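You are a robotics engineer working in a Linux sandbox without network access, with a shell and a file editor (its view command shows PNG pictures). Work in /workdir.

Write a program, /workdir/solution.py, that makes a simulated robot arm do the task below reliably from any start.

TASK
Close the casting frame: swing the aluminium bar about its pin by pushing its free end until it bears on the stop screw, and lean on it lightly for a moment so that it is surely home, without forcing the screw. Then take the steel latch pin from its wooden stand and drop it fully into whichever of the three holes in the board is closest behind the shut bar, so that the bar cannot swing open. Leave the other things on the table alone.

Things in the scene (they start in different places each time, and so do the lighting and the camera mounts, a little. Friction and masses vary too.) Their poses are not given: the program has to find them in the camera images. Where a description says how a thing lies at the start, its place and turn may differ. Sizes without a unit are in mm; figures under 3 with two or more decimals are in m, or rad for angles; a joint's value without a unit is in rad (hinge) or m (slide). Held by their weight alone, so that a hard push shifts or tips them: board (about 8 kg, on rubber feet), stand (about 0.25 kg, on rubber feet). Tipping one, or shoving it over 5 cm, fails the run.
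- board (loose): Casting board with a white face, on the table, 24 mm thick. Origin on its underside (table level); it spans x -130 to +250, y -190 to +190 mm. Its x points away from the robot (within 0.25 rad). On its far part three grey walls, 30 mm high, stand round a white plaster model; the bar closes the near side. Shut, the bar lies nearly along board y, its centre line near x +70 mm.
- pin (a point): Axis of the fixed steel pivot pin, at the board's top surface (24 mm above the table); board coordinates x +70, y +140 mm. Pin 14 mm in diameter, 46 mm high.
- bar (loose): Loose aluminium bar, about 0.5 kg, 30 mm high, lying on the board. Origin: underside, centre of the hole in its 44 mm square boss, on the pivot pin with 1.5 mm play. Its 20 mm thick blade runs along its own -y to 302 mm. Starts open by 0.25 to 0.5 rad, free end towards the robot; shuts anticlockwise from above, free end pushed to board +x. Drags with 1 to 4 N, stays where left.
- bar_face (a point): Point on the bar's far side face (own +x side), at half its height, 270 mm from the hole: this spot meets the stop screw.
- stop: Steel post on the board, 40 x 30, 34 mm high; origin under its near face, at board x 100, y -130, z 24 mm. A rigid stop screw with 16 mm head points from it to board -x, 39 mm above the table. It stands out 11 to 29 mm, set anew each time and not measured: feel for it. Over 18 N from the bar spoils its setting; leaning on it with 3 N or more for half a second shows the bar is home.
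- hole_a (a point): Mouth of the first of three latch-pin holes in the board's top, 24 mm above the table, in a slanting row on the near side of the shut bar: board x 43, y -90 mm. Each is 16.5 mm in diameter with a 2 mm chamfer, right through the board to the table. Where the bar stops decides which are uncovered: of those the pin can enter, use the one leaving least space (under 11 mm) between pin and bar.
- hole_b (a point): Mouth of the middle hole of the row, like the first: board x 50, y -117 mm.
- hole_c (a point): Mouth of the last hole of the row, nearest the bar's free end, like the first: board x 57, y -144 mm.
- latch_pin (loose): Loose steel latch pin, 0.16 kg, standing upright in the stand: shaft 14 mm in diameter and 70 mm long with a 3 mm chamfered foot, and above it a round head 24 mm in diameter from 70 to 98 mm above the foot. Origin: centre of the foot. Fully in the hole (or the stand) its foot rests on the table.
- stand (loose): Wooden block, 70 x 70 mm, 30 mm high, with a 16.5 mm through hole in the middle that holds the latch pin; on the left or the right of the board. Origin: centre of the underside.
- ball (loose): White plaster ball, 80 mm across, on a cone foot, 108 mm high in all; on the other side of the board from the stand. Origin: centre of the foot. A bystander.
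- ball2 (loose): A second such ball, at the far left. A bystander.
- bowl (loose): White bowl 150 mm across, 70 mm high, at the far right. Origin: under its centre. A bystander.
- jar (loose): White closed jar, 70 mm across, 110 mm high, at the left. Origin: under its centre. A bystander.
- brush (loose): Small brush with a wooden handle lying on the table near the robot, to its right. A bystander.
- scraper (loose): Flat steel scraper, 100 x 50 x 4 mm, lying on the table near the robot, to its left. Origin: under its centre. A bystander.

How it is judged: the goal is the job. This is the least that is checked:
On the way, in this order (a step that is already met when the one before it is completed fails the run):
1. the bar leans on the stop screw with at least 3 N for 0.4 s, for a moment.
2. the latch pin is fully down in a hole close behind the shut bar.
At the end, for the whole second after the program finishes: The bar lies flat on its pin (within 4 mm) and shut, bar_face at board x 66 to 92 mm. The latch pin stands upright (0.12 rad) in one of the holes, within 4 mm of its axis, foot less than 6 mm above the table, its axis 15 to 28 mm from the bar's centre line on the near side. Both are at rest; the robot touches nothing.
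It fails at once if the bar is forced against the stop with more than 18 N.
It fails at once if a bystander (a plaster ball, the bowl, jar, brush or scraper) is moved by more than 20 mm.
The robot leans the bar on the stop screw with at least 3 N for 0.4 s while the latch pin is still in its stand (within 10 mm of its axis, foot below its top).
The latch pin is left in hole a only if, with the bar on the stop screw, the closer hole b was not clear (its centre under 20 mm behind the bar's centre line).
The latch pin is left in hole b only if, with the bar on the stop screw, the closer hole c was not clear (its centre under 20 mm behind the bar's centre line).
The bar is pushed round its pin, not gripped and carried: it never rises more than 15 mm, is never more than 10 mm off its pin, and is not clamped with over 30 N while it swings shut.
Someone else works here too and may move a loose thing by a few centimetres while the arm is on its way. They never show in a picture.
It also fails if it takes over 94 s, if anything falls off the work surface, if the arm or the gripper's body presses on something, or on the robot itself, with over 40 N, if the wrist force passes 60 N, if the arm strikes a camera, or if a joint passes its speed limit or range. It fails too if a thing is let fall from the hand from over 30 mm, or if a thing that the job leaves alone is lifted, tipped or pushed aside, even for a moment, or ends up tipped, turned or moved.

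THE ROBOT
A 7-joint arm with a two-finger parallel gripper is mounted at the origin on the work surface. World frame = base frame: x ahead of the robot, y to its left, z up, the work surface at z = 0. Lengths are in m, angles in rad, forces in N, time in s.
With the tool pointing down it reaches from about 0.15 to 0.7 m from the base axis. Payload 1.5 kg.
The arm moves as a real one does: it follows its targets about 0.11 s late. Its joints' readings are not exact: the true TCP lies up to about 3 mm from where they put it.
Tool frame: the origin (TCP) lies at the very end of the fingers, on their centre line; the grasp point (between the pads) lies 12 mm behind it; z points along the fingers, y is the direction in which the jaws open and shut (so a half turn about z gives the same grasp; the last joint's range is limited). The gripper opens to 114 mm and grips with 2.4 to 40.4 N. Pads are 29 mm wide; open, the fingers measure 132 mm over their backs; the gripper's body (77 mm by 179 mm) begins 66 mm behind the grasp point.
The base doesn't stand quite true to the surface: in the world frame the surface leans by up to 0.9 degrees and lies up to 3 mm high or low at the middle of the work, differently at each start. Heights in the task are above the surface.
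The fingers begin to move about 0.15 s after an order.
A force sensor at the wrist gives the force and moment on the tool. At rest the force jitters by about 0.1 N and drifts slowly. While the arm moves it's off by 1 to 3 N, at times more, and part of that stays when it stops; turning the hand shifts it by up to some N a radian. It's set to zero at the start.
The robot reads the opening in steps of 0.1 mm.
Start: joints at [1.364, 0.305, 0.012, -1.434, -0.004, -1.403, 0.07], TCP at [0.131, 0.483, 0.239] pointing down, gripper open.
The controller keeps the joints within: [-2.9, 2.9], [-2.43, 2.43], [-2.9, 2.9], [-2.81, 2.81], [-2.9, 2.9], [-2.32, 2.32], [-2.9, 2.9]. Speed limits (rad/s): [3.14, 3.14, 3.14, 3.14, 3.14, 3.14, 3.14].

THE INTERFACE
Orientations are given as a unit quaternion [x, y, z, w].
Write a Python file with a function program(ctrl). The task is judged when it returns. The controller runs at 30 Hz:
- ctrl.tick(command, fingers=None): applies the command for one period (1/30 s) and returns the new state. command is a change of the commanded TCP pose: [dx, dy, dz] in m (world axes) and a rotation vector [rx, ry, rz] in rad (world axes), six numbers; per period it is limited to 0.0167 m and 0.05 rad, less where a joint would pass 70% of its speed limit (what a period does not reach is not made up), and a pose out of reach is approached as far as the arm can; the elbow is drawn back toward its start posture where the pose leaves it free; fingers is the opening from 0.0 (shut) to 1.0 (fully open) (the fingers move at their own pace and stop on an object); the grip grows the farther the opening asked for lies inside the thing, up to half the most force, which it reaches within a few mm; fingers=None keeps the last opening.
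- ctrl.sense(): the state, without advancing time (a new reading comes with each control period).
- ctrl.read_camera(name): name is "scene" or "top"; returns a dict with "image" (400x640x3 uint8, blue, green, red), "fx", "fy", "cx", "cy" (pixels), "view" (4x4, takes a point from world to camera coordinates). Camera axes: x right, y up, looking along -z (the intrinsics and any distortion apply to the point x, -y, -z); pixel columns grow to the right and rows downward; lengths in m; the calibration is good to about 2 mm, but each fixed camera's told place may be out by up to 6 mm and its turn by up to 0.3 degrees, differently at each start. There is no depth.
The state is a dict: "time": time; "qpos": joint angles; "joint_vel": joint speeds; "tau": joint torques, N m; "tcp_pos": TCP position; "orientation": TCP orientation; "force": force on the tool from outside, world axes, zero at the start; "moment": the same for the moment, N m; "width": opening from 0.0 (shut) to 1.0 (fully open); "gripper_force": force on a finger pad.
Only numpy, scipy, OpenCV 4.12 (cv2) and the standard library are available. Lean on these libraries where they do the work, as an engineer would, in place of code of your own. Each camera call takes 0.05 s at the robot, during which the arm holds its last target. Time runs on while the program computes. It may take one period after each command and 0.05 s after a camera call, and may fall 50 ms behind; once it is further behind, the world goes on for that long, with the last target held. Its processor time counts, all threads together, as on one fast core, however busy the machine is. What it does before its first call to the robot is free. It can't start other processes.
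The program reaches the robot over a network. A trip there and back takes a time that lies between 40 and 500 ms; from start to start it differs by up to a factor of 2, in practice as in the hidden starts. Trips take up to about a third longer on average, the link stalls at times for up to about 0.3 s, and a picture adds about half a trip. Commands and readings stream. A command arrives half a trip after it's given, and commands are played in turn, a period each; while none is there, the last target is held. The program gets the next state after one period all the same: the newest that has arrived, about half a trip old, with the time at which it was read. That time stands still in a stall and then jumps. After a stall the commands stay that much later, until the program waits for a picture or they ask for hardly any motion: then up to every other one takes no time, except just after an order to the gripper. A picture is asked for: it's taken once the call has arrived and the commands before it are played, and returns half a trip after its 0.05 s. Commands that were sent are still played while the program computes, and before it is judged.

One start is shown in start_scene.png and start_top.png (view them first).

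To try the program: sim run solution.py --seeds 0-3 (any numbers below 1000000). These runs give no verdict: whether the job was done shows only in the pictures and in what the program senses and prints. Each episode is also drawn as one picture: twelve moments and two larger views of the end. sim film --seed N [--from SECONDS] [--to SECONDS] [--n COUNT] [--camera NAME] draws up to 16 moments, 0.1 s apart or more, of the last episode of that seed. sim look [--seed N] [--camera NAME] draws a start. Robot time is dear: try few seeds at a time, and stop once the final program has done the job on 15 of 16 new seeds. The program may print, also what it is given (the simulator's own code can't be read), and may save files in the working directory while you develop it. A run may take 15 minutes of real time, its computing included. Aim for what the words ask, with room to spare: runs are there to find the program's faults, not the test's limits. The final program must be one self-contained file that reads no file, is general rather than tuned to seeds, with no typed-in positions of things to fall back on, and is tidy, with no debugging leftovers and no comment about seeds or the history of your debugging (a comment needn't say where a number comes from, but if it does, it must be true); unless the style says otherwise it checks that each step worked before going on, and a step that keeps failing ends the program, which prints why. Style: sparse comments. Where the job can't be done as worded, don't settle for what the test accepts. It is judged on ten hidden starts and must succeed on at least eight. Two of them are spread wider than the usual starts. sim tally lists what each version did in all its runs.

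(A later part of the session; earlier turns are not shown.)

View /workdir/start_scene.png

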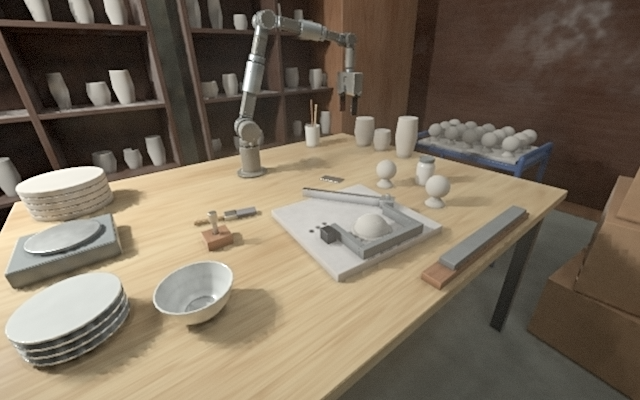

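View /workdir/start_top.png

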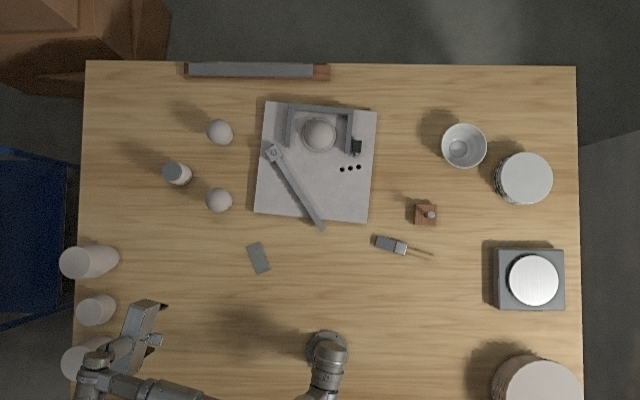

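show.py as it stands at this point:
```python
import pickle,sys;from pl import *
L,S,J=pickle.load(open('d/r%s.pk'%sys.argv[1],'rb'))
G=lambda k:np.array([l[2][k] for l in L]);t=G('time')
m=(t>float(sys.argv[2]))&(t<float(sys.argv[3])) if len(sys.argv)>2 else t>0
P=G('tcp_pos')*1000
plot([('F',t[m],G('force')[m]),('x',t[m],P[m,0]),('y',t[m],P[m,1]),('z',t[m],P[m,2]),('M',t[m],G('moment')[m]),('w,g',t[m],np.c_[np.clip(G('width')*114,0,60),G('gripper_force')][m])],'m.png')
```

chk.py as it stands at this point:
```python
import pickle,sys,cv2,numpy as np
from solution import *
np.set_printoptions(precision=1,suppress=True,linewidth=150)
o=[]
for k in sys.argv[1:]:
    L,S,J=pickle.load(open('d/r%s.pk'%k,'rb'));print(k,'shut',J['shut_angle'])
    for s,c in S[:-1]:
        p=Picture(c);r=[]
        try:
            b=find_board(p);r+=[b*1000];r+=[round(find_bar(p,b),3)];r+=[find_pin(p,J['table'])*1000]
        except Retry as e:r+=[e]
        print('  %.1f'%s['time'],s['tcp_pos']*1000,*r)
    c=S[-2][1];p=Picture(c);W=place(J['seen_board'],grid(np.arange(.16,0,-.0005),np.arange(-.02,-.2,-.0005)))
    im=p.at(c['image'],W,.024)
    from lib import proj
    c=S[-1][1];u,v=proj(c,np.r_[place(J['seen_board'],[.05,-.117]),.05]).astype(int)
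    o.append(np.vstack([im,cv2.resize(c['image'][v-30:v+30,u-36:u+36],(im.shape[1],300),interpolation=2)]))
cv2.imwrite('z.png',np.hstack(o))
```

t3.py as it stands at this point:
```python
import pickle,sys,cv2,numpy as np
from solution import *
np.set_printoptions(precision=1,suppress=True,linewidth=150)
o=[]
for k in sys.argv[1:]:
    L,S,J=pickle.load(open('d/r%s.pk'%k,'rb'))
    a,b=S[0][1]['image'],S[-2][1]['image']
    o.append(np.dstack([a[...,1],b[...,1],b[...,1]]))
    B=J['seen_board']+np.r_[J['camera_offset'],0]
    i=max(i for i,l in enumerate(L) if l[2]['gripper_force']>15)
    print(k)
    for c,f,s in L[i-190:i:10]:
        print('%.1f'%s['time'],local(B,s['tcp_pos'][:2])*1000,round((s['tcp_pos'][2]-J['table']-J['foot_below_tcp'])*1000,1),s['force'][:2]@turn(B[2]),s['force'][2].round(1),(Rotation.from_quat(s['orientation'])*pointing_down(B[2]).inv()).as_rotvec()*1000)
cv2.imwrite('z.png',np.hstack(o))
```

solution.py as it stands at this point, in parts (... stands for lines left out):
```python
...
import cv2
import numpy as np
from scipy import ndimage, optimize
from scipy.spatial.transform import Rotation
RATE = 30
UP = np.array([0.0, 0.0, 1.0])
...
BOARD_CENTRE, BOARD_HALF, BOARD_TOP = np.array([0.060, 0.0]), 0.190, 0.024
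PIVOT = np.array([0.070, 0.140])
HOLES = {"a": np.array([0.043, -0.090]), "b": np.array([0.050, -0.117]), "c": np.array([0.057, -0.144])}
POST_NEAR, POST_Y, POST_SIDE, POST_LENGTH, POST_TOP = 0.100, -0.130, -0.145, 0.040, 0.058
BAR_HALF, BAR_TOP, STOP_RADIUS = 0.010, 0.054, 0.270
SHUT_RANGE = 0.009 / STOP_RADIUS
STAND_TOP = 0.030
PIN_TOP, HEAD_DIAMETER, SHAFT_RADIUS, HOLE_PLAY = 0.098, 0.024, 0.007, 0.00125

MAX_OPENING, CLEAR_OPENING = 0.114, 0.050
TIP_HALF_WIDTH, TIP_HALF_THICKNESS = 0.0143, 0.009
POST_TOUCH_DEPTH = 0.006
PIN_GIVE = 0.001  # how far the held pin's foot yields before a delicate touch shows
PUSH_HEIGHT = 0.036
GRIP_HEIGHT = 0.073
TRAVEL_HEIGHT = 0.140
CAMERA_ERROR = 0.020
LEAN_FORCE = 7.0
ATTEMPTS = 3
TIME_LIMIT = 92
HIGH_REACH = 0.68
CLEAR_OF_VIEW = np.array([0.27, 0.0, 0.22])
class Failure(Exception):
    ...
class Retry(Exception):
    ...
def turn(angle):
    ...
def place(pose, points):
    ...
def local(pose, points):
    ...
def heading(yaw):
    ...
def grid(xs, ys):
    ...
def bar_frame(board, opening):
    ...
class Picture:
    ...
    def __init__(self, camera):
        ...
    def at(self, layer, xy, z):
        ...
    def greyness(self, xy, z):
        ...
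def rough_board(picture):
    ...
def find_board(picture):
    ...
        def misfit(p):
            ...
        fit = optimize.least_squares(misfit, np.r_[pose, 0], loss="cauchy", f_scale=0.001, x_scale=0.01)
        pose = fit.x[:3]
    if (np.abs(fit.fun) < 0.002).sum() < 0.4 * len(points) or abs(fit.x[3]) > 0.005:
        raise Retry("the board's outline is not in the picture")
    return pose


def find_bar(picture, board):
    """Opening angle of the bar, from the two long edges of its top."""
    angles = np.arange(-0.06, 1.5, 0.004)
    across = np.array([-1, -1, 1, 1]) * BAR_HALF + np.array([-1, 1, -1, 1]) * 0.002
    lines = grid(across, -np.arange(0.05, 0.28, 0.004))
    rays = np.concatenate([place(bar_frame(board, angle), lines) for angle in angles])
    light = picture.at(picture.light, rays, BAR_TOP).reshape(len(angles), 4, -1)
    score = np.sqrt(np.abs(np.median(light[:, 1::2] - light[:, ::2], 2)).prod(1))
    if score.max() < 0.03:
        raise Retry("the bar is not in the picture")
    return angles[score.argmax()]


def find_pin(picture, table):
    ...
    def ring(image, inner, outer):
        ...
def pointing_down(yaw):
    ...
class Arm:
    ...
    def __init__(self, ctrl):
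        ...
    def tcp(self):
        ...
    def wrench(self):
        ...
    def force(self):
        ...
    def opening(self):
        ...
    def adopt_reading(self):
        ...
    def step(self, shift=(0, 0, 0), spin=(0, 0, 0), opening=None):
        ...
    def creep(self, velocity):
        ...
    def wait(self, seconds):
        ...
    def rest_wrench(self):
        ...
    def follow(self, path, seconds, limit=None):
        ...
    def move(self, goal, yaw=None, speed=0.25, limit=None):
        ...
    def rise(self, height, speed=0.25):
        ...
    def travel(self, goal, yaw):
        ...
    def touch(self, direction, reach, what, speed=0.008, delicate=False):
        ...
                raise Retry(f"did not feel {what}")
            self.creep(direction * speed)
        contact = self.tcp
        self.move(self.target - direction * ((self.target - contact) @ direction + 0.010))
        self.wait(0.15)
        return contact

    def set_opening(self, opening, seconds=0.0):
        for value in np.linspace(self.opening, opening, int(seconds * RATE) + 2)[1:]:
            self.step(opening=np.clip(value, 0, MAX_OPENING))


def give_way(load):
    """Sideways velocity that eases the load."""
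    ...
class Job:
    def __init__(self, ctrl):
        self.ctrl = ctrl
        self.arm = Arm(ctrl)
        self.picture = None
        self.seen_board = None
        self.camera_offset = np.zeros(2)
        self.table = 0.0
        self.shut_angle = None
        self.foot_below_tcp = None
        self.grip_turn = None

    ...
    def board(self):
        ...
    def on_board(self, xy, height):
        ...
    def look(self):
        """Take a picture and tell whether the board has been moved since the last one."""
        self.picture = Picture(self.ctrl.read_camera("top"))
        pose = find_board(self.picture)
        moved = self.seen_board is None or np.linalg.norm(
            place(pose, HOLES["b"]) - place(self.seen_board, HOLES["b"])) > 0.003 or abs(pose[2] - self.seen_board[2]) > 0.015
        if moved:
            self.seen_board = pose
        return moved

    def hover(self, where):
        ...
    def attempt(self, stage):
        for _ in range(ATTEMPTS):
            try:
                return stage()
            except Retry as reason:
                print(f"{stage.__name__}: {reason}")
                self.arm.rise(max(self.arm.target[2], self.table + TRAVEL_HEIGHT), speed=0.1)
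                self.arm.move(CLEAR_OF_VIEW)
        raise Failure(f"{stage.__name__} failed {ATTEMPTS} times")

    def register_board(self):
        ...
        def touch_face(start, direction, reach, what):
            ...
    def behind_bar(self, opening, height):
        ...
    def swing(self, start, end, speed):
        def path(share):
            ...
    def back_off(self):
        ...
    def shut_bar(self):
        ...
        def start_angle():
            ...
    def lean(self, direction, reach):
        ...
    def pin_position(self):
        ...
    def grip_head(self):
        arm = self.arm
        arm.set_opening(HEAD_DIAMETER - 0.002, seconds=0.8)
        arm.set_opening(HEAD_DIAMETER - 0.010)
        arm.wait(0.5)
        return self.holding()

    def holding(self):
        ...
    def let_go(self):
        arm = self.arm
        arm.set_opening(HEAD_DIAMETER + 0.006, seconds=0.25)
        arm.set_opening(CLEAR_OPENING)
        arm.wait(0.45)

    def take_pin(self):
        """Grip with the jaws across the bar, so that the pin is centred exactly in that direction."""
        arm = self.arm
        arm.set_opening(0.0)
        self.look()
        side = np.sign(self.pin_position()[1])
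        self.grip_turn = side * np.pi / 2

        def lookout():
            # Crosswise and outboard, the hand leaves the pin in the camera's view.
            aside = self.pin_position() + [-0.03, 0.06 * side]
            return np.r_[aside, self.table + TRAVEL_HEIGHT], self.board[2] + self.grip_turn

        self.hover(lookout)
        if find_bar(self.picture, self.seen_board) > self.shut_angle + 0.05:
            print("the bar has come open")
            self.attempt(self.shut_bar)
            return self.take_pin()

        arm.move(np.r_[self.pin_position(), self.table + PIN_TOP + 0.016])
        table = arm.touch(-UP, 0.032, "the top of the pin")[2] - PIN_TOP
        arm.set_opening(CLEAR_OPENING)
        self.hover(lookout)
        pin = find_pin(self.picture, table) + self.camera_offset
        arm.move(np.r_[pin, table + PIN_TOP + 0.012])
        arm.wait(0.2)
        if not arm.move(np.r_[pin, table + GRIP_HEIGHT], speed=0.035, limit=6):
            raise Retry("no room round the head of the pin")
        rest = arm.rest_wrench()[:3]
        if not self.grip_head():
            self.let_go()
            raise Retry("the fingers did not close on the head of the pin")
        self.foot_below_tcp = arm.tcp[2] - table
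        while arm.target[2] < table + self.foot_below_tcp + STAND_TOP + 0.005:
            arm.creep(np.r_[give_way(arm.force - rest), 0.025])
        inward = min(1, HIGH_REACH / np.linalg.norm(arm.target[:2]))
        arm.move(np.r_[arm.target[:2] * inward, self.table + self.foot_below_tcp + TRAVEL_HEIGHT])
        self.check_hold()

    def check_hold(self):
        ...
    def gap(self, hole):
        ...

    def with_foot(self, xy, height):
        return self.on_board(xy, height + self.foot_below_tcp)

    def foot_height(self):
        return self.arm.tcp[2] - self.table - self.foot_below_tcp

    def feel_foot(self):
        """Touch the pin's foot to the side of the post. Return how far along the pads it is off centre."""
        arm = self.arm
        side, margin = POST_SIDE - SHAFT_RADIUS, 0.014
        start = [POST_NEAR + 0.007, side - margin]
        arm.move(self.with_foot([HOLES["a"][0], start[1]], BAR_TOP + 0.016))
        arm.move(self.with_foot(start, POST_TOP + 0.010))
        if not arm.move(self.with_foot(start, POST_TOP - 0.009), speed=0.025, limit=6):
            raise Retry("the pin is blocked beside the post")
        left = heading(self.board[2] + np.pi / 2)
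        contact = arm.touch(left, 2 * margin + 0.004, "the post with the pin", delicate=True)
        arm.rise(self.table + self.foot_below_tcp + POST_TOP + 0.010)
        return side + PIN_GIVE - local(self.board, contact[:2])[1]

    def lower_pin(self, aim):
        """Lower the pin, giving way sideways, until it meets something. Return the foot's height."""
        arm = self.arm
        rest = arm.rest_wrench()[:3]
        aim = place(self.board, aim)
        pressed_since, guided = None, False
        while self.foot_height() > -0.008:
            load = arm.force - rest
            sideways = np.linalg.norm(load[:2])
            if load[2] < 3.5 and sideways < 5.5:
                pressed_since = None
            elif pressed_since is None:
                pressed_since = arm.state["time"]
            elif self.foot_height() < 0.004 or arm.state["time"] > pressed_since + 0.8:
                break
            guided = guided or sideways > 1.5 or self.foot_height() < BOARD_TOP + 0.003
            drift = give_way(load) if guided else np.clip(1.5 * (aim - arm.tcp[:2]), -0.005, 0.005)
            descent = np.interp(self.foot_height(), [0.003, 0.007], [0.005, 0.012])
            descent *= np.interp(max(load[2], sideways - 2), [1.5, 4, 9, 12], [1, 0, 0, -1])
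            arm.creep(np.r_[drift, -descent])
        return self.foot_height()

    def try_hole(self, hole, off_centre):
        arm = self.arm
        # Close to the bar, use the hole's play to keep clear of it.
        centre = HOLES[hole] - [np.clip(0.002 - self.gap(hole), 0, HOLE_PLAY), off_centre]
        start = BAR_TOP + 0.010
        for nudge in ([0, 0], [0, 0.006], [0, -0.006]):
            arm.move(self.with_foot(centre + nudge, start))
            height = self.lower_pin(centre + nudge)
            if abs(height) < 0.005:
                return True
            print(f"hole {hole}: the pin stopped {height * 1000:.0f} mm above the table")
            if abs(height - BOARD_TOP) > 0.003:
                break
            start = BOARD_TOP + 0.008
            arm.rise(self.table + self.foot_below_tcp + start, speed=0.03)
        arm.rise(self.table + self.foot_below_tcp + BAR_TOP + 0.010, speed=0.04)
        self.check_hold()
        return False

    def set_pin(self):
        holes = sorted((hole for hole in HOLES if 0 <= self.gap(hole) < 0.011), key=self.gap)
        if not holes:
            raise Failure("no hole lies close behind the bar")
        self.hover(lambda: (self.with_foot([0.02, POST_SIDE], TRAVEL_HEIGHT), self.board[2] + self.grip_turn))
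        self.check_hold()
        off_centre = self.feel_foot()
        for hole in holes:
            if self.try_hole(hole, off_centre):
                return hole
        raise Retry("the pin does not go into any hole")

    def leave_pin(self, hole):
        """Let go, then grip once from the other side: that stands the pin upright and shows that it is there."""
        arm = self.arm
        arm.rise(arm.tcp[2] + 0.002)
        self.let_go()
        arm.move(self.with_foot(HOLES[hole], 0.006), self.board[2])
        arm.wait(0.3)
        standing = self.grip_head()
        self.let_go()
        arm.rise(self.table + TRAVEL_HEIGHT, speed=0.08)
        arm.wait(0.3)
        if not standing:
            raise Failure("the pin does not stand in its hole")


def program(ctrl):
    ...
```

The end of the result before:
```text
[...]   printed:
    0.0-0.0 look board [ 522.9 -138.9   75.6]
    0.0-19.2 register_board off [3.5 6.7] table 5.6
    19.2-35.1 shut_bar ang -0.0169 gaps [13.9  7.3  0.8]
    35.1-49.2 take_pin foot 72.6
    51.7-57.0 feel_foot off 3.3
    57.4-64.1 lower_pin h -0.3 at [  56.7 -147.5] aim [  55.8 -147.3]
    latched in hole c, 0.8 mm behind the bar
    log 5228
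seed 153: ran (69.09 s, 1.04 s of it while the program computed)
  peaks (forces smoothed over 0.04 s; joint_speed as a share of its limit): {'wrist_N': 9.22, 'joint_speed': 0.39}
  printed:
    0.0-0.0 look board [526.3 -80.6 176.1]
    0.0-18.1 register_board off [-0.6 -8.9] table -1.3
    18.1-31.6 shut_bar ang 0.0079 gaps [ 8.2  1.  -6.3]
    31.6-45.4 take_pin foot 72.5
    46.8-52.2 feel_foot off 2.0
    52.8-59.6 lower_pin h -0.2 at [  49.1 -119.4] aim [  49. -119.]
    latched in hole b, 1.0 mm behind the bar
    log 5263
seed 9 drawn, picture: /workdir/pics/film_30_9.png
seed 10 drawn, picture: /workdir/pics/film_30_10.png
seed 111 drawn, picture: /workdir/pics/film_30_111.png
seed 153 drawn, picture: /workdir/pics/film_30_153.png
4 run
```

```bash
cd /workdir; export OMP_NUM_THREADS=1; python3 show.py 5576 38 70; python3 chk.py 5334 5576 5228 5263 | awk '/shut/||$1>30'; sed -i 's/L\[i-190:i:10\]/L[i-150:i+1:10]/; s/i=max(i for i,l in enumerate(L) if l\[2\]\[.gripper_force.\]>15)/i=[i for i in range(1,len(L)) if L[i-1][2]["gripper_force"]>15>=L[i][2]["gripper_force"]][0]/; /imwrite/d' t3.py; python3 t3.py 5576 5228 5263
```

View /workdir/m.png

View /workdir/z.png

```text
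5334 shut -0.01345049619222934
  33.7 [ 577.5 -214.8  139. ] [533.3 -87.5 136.3] 0.0 [457.5 321.9]
  36.9 [422.4 377.3 140.7] [533.5 -87.4 136.3] -0.02 [457.5 321.7]
  42.0 [422.7 377.3 142. ] [533.5 -87.5 137.7] -0.024 [458.7 321.5]
  50.5 [ 568.4 -232.4  213.5] [533.2 -87.2 135.7] -0.028 the latch pin is not in the picture
  70.5 [ 338.  -167.8  201.9] [533.5 -87.6 137.2] -0.028 the latch pin is not in the picture
5576 shut -0.0004840076050371117
  34.0 [ 566.9 -115.9  139.4] [ 557.7   18.2 -179.6] -0.004 [472.6 430. ]
  37.0 [447.1 485.9 141.2] [ 557.5   18.3 -180. ] -0.012 [472.7 429.5]
  41.5 [447.2 486.  141.4] [ 557.5   18.3 -180.2] -0.008 [475.2 430.9]
  50.1 [ 555.5 -128.7  213.7] [ 557.6   18.  -179.9] -0.008 the latch pin is not in the picture
  70.7 [356.5   1.5 202.2] [ 557.5   18.3 -179.9] -0.012 the latch pin is not in the picture
5228 shut -0.016887036093202662
  35.3 [ 569.3 -257.6  143.7] [ 523.2 -138.9   77.1] -0.04 [454.4 259.5]
  38.2 [429.  324.1 145.5] [ 523.1 -138.8   76.4] -0.04 [454.1 259.2]
  43.5 [427.9 325.6 146.1] [ 523.2 -138.9   76.1] -0.04 [454.9 258.4]
  52.0 [ 557.4 -274.8  218.5] [ 523.2 -138.4   75.5] -0.04 the latch pin is not in the picture
  72.1 [ 332.6 -196.   206.7] [ 523.1 -138.9   76.2] -0.04 the latch pin is not in the picture
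5263 shut 0.007946541612737043
  31.8 [ 574.4 -210.6  136.9] [525.7 -80.7 175.7] 0.004 [ 369.8 -433.8]
  34.2 [ 340.3 -502.6  138.7] [526.2 -81.5 178.4] 0.008 [ 369.8 -433.7]
  39.3 [ 340.1 -502.2  139.2] [526.1 -81.4 178. ] 0.008 [ 369.8 -433.5]
  47.0 [ 570.3 -229.6  211.6] [525.5 -79.1 177.1] 0.004 the latch pin is not in the picture
  67.5 [ 339.3 -172.2  199.7] [526.  -81.6 177.8] 0.008 the latch pin is not in the picture
5576
58.4 [  50.  -119.7] 45.3 [ 0.5 -0.4] -1.5 [   0.    -0.  1570.9]
58.8 [  50.  -119.9] 41.3 [ 0.1 -0.2] -1.3 [  -0.1    0.1 1570.8]
59.1 [  50.  -119.9] 37.6 [0.5 0.3] -1.6 [  -0.1   -0.1 1570.9]
59.4 [  50. -120.] 33.7 [-0.2 -0.1] -1.3 [   0.     0.2 1571. ]
59.7 [  50. -120.] 30.1 [ 0.5 -0. ] -1.3 [   0.    0. 1571.]
60.1 [  50. -120.] 25.7 [-0.4 -0.4] -1.2 [   0.     0.2 1571. ]
60.4 [  50.6 -120. ] 23.5 [-0.4  0.5] 4.5 [  -2.1   -1.3 1566.3]
60.8 [  51.2 -119.4] 19.3 [0.8 0.2] -1.5 [  -2.3   -3.1 1569.9]
61.1 [  50.9 -119.4] 15.8 [1.9 0.5] -0.9 [  -1.4   -2.4 1569.9]
61.4 [  50.8 -119.5] 11.7 [2.1 0.6] -1.0 [  -0.6   -0.9 1570.8]
61.8 [  51.  -119.5] 7.6 [1.8 0.5] -1.5 [   0.8    0.6 1571.3]
62.1 [  51.2 -119.5] 3.6 [1.3 0.4] -1.4 [   1.2    1.1 1571.3]
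62.4 [  51.5 -119.4] 1.2 [0.5 0.5] -1.4 [   1.3    1.4 1570.9]
62.8 [  51.7 -119.5] 0.4 [0.2 0.4] 1.2 [   0.4    1.2 1571. ]
63.1 [  51.8 -119.6] 0.3 [-0.3  0.4] 5.0 [  -0.1    1.5 1571.1]
63.4 [  51.8 -119.6] 0.2 [0.3 0. ] 4.1 [  -0.1    1.6 1571.1]
5228
59.6 [  55.7 -147.3] 46.6 [-0.1  0. ] -1.2 [  -0.2    0.3 1570.5]
59.9 [  55.8 -147.2] 42.5 [0.2 0.2] -0.9 [  -0.1    0.2 1570.6]
60.2 [  55.9 -147.1] 38.6 [ 0.2 -0.2] -1.6 [  -0.1    0.1 1570.8]
60.6 [  55.8 -147.2] 34.6 [0.3 0.2] -1.3 [   0.     0.  1570.8]
60.9 [  55.9 -147.1] 30.6 [-0.3 -0.1] -0.9 [   0.1   -0.2 1571. ]
61.2 [  56.  -146.9] 26.6 [ 0.2 -0.1] -1.2 [   0.3   -0.5 1571.4]
61.6 [  55.8 -147.1] 22.6 [ 0.  -0.2] -0.7 [   0.1   -0.2 1571.2]
61.9 [  56.6 -147.7] 18.6 [-0.1  0.2] -0.7 [  -2.8   -1.4 1570.7]
62.2 [  56.4 -147.5] 14.8 [0.3 0.1] -1.0 [  -1.9   -1.4 1570.6]
62.6 [  56.5 -147. ] 10.7 [ 1.3 -0.5] -0.8 [  -1.5   -0.4 1571.8]
62.9 [  56.5 -147. ] 6.6 [ 0.9 -0.7] -0.8 [  -0.8   -0.3 1569.6]
63.2 [  56.5 -147. ] 3.1 [ 1.4 -0.6] -1.2 [  -0.2   -0.2 1568.2]
63.6 [  56.5 -147.1] 1.1 [ 1.6 -0.5] -0.7 [   0.     0.1 1570.8]
63.9 [  56.6 -147.3] -0.2 [ 1.1 -0.2] 0.7 [   0.1    0.3 1571.1]
64.2 [  56.7 -147.7] -0.3 [0.3 0.3] 4.7 [  -0.9    0.3 1570.7]
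64.6 [  56.1 -147.3] -0.3 [ 3.2 -0.6] 1.0 [   1.8    1.1 1570.7]
5263
55.1 [  48.9 -119. ] 46.5 [-0.7 -0.6] -2.0 [    0.      0.  -1570.9]
55.5 [  48.9 -119. ] 42.5 [-0.5 -0.6] -1.1 [   -0.    -0. -1571.]
55.8 [  49.  -118.9] 38.5 [-0.5 -0.3] -1.5 [    0.1    -0.  -1570.8]
56.1 [  48.9 -119. ] 34.6 [-1.  -0.3] -1.3 [    0.1    -0.1 -1570.9]
56.5 [  49. -119.] 30.5 [-0.1 -0.3] -2.0 [    0.1    -0.  -1570.9]
56.8 [  48.9 -119. ] 26.5 [-0.7 -1.1] -1.4 [    0.     -0.  -1570.9]
57.1 [  49. -119.] 22.5 [-0.8 -0.8] -1.6 [    0.     -0.1 -1570.8]
57.5 [  48.9 -119. ] 18.5 [-0.7 -0.8] -1.7 [   -0.      0.  -1570.8]
57.8 [  48.9 -119. ] 14.5 [-0.4 -0.3] -1.9 [    0.1     0.1 -1570.9]
58.1 [  49. -119.] 10.5 [-0.9 -0.9] -1.7 [    0.1     0.  -1570.8]
58.5 [  49. -119.] 6.5 [-0.4 -0.5] -1.3 [    0.1    -0.  -1570.8]
58.8 [  49. -119.] 2.8 [-0.6 -1. ] -1.7 [    0.1     0.  -1570.9]
59.1 [  49. -119.] 0.7 [-0.4 -0.6] -1.6 [    0.1    -0.1 -1570.8]
59.5 [  49.  -119.2] -0.1 [-1.  -0.3] 1.6 [    0.     -1.  -1570.8]
59.8 [  49.1 -119.6] -0.2 [-2.   0.2] 6.1 [    0.2    -2.3 -1571.2]
60.1 [  48.9 -119.3] -0.3 [-0.8 -0.4] 2.6 [   -0.1    -1.  -1571. ]
```

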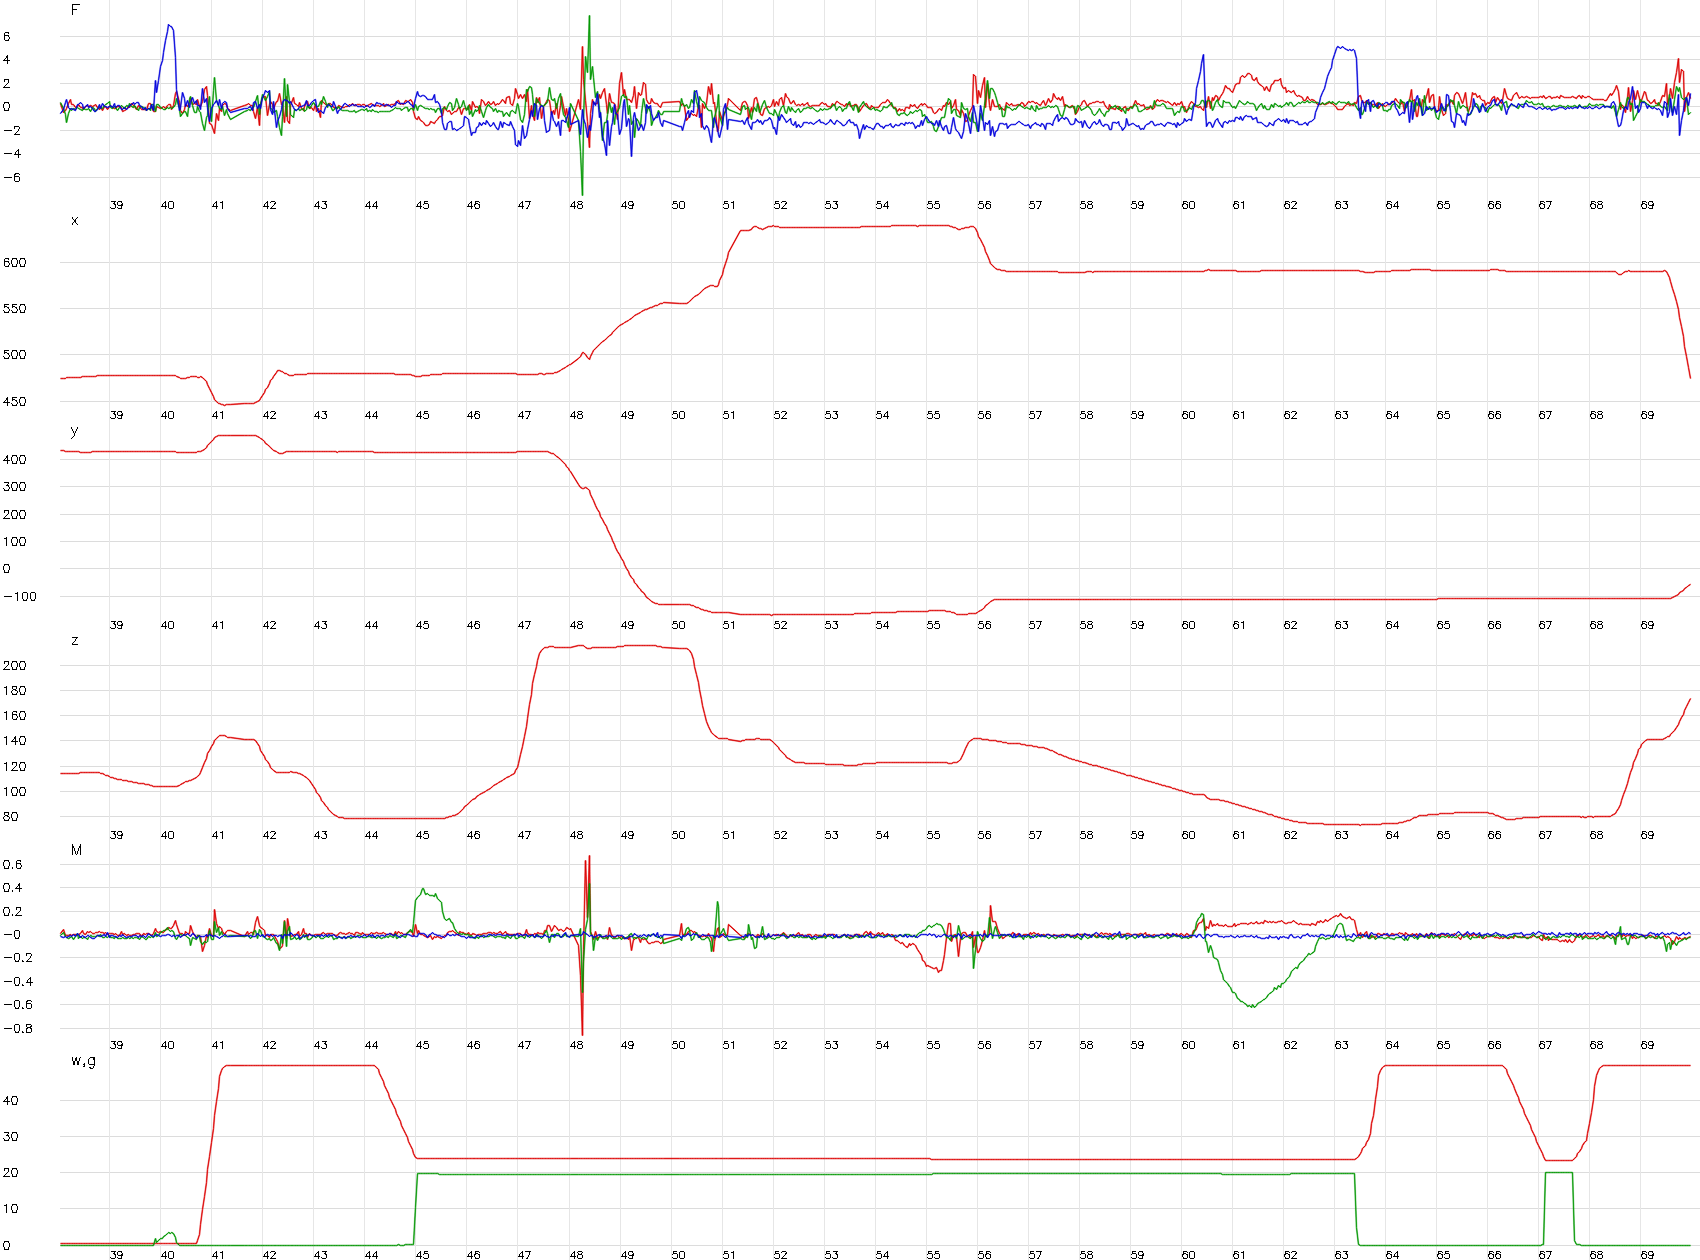

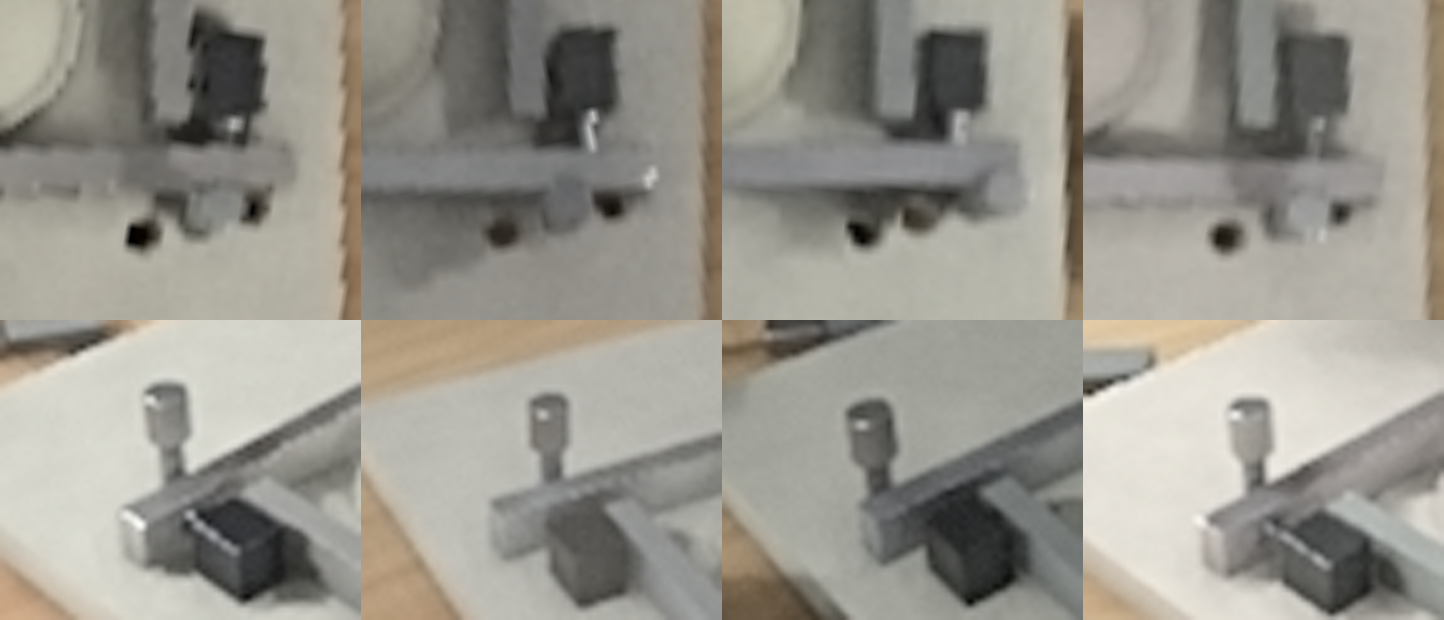

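```bash
cd /workdir; python3 - <<'E'
s=open('solution.py').read()
def R(a,b):
    global s
    assert s.count(a)==1,a
    s=s.replace(a,b)
R('''def find_bar(picture, board):
    """Opening angle of the bar, from the two long edges of its top."""''','''def find_bar(picture, board, expected=np.inf):
    """Opening angle of the bar, from the two long edges of its top. The expected angle is favoured."""''')
R("    if score.max() < 0.03:","    score[np.abs(angles - expected) < 0.04] *= 2\n    if score.max() < 0.03:")
R('''        if find_bar(self.picture, self.seen_board) > self.shut_angle + 0.05:
            print("the bar has come open")
            self.attempt(self.shut_bar)
            return self.take_pin()
''','''        if find_bar(self.picture, self.seen_board, self.shut_angle) > self.shut_angle + 0.05:
            print("the bar has come open")
            self.attempt(self.shut_bar)
            self.hover(lookout)
''')
R('''        moved = self.seen_board is None or np.linalg.norm(
            place(pose, HOLES["b"]) - place(self.seen_board, HOLES["b"])) > 0.003 or abs(pose[2] - self.seen_board[2]) > 0.015
''','''        marks = [PIVOT, HOLES["b"]]
        moved = self.seen_board is None or np.abs(place(pose, marks) - place(self.seen_board, marks)).max() > 0.005
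''')
R('''    def set_opening(self, opening, seconds=0.0):
        for value in np.linspace(self.opening, opening, int(seconds * RATE) + 2)[1:]:''','''    def set_opening(self, opening, speed=np.inf):
        count = int(abs(opening - self.opening) / speed * RATE) + 1
        for value in np.linspace(self.opening, opening, count + 1)[1:]:''')
R("HEAD_DIAMETER - 0.002, seconds=0.8","HEAD_DIAMETER - 0.002, speed=0.035")
R("HEAD_DIAMETER + 0.006, seconds=0.25","HEAD_DIAMETER + 0.006, speed=0.025")
R('''        """Grip with the jaws across the bar, so that the pin is centred exactly in that direction."""
''','''        """Feel the pin's height, grip its head and draw it out of the stand."""
''')
i=s.index("    def feel_foot");j=s.index("    def lower_pin")
s=s[:i]+'''    def feel_foot(self, hole):
        """Touch the pin's foot to the post and to the bar. Return its offset from the TCP, in board axes."""
        arm = self.arm

        def touch(nominal, axis, top, what):
            margin = 0.013
            start = nominal - margin * np.eye(2)[axis]
            arm.move(self.with_foot(start, POST_TOP + 0.010))
            if not arm.move(self.with_foot(start, top - 0.009), speed=0.028, limit=6):
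                raise Retry(f"the pin is blocked beside {what}")
            direction = heading(self.board[2] + axis * np.pi / 2)
            contact = arm.touch(direction, 2 * margin + 0.004, f"{what} with the pin", delicate=True)
            return (nominal - local(self.board, contact[:2]))[axis] + PIN_GIVE[axis]

        arm.move(self.with_foot([HOLES["a"][0], POST_SIDE - 0.02], POST_TOP + 0.016))
        y = touch(np.array([POST_NEAR + 0.010, POST_SIDE - SHAFT_RADIUS]), 1, POST_TOP, "the post")
        arm.rise(self.table + self.foot_below_tcp + POST_TOP + 0.010)
        x = touch(HOLES[hole] + [self.gap(hole), -y], 0, BAR_TOP, "the bar")
        return np.array([x, y])

'''+s[j:]
R("PIN_GIVE = 0.001  # how far the held pin's foot yields before a delicate touch shows","PIN_GIVE = (0.0003, 0.001)  # the foot yields this far, across and along the pads, before a touch shows")
i=s.index("    def try_hole");j=s.index("    def set_pin")
s=s[:i]+'''    def try_hole(self, hole, off_centre):
        arm = self.arm
        # Close to the bar, use the hole's play to keep clear of it.
        centre = HOLES[hole] - off_centre - [np.clip(0.002 - self.gap(hole), 0, HOLE_PLAY), 0]
        above = BOARD_TOP + 0.012
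        for nudge in ([0, 0], [0, 0.006], [0, -0.006]):
            arm.move(self.with_foot(centre + nudge, above), speed=0.025)
            height = self.lower_pin(centre + nudge)
            self.check_hold()
            if abs(height) < 0.005:
                return True
            print(f"hole {hole}: the pin stopped {height * 1000:.0f} mm above the table")
            arm.rise(self.table + self.foot_below_tcp + above, speed=0.03)
            if abs(height - BOARD_TOP) > 0.003:
                break
        return False

'''+s[j:]
R("self.feel_foot()","self.feel_foot(holes[0])")
R('''        """Let go, then grip once from the other side: that stands the pin upright and shows that it is there."""''','''        """Turn the loose jaws round the head to stand the pin upright, check that it is there, and withdraw."""''')
R('''        self.let_go()
        arm.move(self.with_foot(HOLES[hole], 0.006), self.board[2])''','''        arm.set_opening(HEAD_DIAMETER + 0.005, speed=0.025)
        arm.wait(0.3)
        arm.move(self.with_foot(HOLES[hole], 0.006), speed=0.02)
        arm.move(arm.target, self.board[2])''')
R('''                self.arm.rise(max(self.arm.target[2], self.table + TRAVEL_HEIGHT), speed=0.1)
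''','''                clear = self.table + TRAVEL_HEIGHT + self.foot_below_tcp
                self.arm.rise(max(self.arm.target[2], clear), speed=0.1)
''')
R("self.foot_below_tcp = None","self.foot_below_tcp = 0.0")
open('solution.py','w').write(s)
w=open('wrap.txt').read().replace("x='off %.1f'%(r*1000)","x='off %s'%(r*1000)")
open('wrap.txt','w').write(w)
E
cat solution.py wrap.txt > dev.py; sim run dev.py --seeds 10,11,149,157
```

```text
seed 10: ran (73.58 s, 0.89 s of it while the program computed)
  peaks (forces smoothed over 0.04 s; joint_speed as a share of its limit): {'wrist_N': 9.64, 'joint_speed': 0.57}
  printed:
    0.0-0.0 look board [ 557.7   18.2 -179.2]
    0.0-19.1 register_board off [ 4.3 -3.6] table 1.0
    19.1-33.7 shut_bar ang -0.0004 gaps [10.1  3.1 -3.9]
    33.7-47.2 take_pin foot 72.5
    49.8-60.1 feel_foot off [-3.3  3.1]
    60.6-64.8 lower_pin h 0.4 at [  52.8 -120.3] aim [  53.3 -120.1]
    latched in hole b, 3.1 mm behind the bar
    log 5576
seed 11: ran (74.9 s, 0.75 s of it while the program computed)
  peaks (forces smoothed over 0.04 s; joint_speed as a share of its limit): {'wrist_N': 10.27, 'joint_speed': 0.57}
  printed:
    0.0-0.0 look board [ 581.7   47.8 -174. ]
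    0.0-20.0 register_board off [ 8.8 -1.5] table 0.7
    20.0-35.7 shut_bar ang -0.0117 gaps [12.7  6.  -0.7]
    35.7-49.8 take_pin foot 72.6
    51.3-61.0 feel_foot off [ 0.3 -0.4]
    61.4-66.1 lower_pin h -0.8 at [  49.6 -116.7] aim [  49.7 -116.6]
    latched in hole b, 6.0 mm behind the bar
    log 5817
seed 149: ran (73.48 s, 0.92 s of it while the program computed)
  peaks (forces smoothed over 0.04 s; joint_speed as a share of its limit): {'wrist_N': 9.37, 'joint_speed': 0.44}
  printed:
    0.0-0.0 look board [575.7 -69.  116.9]
    0.0-19.8 register_board off [ 6.3 -2.9] table -3.2
    19.8-34.5 shut_bar ang 0.0029 gaps [ 9.3  2.3 -4.8]
    34.5-49.0 take_pin foot 72.6
    50.2-59.7 feel_foot off [-0.8  2.2]
    60.2-64.7 lower_pin h 0.0 at [  50.  -119.5] aim [  50.8 -119.2]
    latched in hole b, 2.3 mm behind the bar
    log 5757
seed 157: ran (71.46 s, 0.88 s of it while the program computed)
  peaks (forces smoothed over 0.04 s; joint_speed as a share of its limit): {'wrist_N': 9.53, 'joint_speed': 0.5}
  printed:
    0.0-0.0 look board [ 590.2   62.9 -154.3]
    0.0-18.5 register_board off [2.5 5.5] table 4.2
    18.5-32.0 shut_bar ang 0.0110 gaps [ 7.5  0.2 -7.1]
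    32.0-46.1 take_pin foot 72.6
    48.4-57.6 feel_foot off [1.9 1.9]
    58.1-62.7 lower_pin h -1.4 at [  47.8 -119.1] aim [  46.8 -118.9]
    latched in hole b, 0.2 mm behind the bar
    log 5902
seed 10 drawn, picture: /workdir/pics/film_34_10.png
seed 11 drawn, picture: /workdir/pics/film_34_11.png
seed 149 drawn, picture: /workdir/pics/film_34_149.png
seed 157 drawn, picture: /workdir/pics/film_34_157.png
4 run
```

```bash
cd /workdir; cat > fakeB.txt <<'E'
_rc=_P.read_camera
def _f(s,n):
    r=dict(_rc(s,n))
    if s.c.sense()['time']<9:
        T=np.eye(4);T[:2,3]=.022,-.022;r['view']=r['view']@T
    return r
_P.read_camera=_f
E
cat > fakeC.txt <<'E'
_fp=find_pin;_tt=Arm.touch;_st=[1]
def find_pin(p,t): return _fp(p,t)+_st[0]*np.array([.028,.015])
def _t2(s,d,r,what,*a,**k):
    if 'top of the pin' in what:_st[0]=0
    return _tt(s,d,r,what,*a,**k)
Arm.touch=_t2
E
cat > fakeD.txt <<'E'
_fb=find_bar
def find_bar(p,b,expected=np.inf): return _fb(p,b,expected)+(.1 if expected<9 else 0)
E
i=12; for k in B C D; do cat solution.py wrap.txt fake$k.txt > dev$k.py; sim run dev$k.py --seeds $i; i=$((i+1)); done
```

```text
seed 12: ran (82.45 s, 1.03 s of it while the program computed)
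  peaks (forces smoothed over 0.04 s; joint_speed as a share of its limit): {'wrist_N': 18.52, 'joint_speed': 0.44}
  printed:
    0.0-0.0 look board [ 588.   -33.9 -162.7]
    register_board: blocked beside the side of the post
    13.2-13.2 look board [ 609.9  -56.  -162.7]
    13.2-27.6 register_board off [-0.5 -5.8] table 6.8
    27.6-41.7 shut_bar ang 0.0097 gaps [ 7.8  0.5 -6.7]
    41.7-56.6 take_pin foot 72.7
    58.8-68.4 feel_foot off [0.5 1.5]
    68.8-73.6 lower_pin h -1.3 at [  48.7 -118.6] aim [  48.3 -118.5]
    latched in hole b, 0.5 mm behind the bar
    log 6098
seed 12 drawn, picture: /workdir/pics/film_35_12.png
1 run
seed 13: ran (81.63 s, 1.05 s of it while the program computed)
  peaks (forces smoothed over 0.04 s; joint_speed as a share of its limit): {'wrist_N': 10.52, 'joint_speed': 0.49}
  printed:
    0.0-0.0 look board [ 595.2   85.9 -118.8]
    0.0-18.0 register_board off [-4.1 -5.3] table 0.1
    18.0-31.2 shut_bar ang 0.0289 gaps [  3.4  -4.4 -12.2]
    take_pin: did not feel the top of the pin
    42.3-55.7 take_pin foot 72.8
    58.1-68.2 feel_foot off [-1.4 -0.1]
    68.6-72.9 lower_pin h 0.3 at [ 44.  -90.1] aim [ 44.4 -89.9]
    latched in hole a, 3.4 mm behind the bar
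    log 5952
seed 13 drawn, picture: /workdir/pics/film_36_13.png
1 run
seed 14: ran (88.88 s, 0.99 s of it while the program computed)
  peaks (forces smoothed over 0.04 s; joint_speed as a share of its limit): {'wrist_N': 10.43, 'joint_speed': 0.48}
  printed:
    0.0-0.0 look board [540.1  62.8 184.5]
    0.0-17.8 register_board off [ 3.3 -7.5] table 3.3
    17.8-33.2 shut_bar ang -0.0095 gaps [12.2  5.4 -1.3]
    the bar has come open
    36.1-49.6 shut_bar ang -0.0094 gaps [12.2  5.4 -1.3]
    33.2-64.4 take_pin foot 72.9
    66.8-75.3 feel_foot off [6.6 2.9]
    75.7-80.0 lower_pin h -0.7 at [  44.7 -120.4] aim [  43.4 -119.9]
    latched in hole b, 5.4 mm behind the bar
    log 5401
seed 14 drawn, picture: /workdir/pics/film_37_14.png
1 run
```

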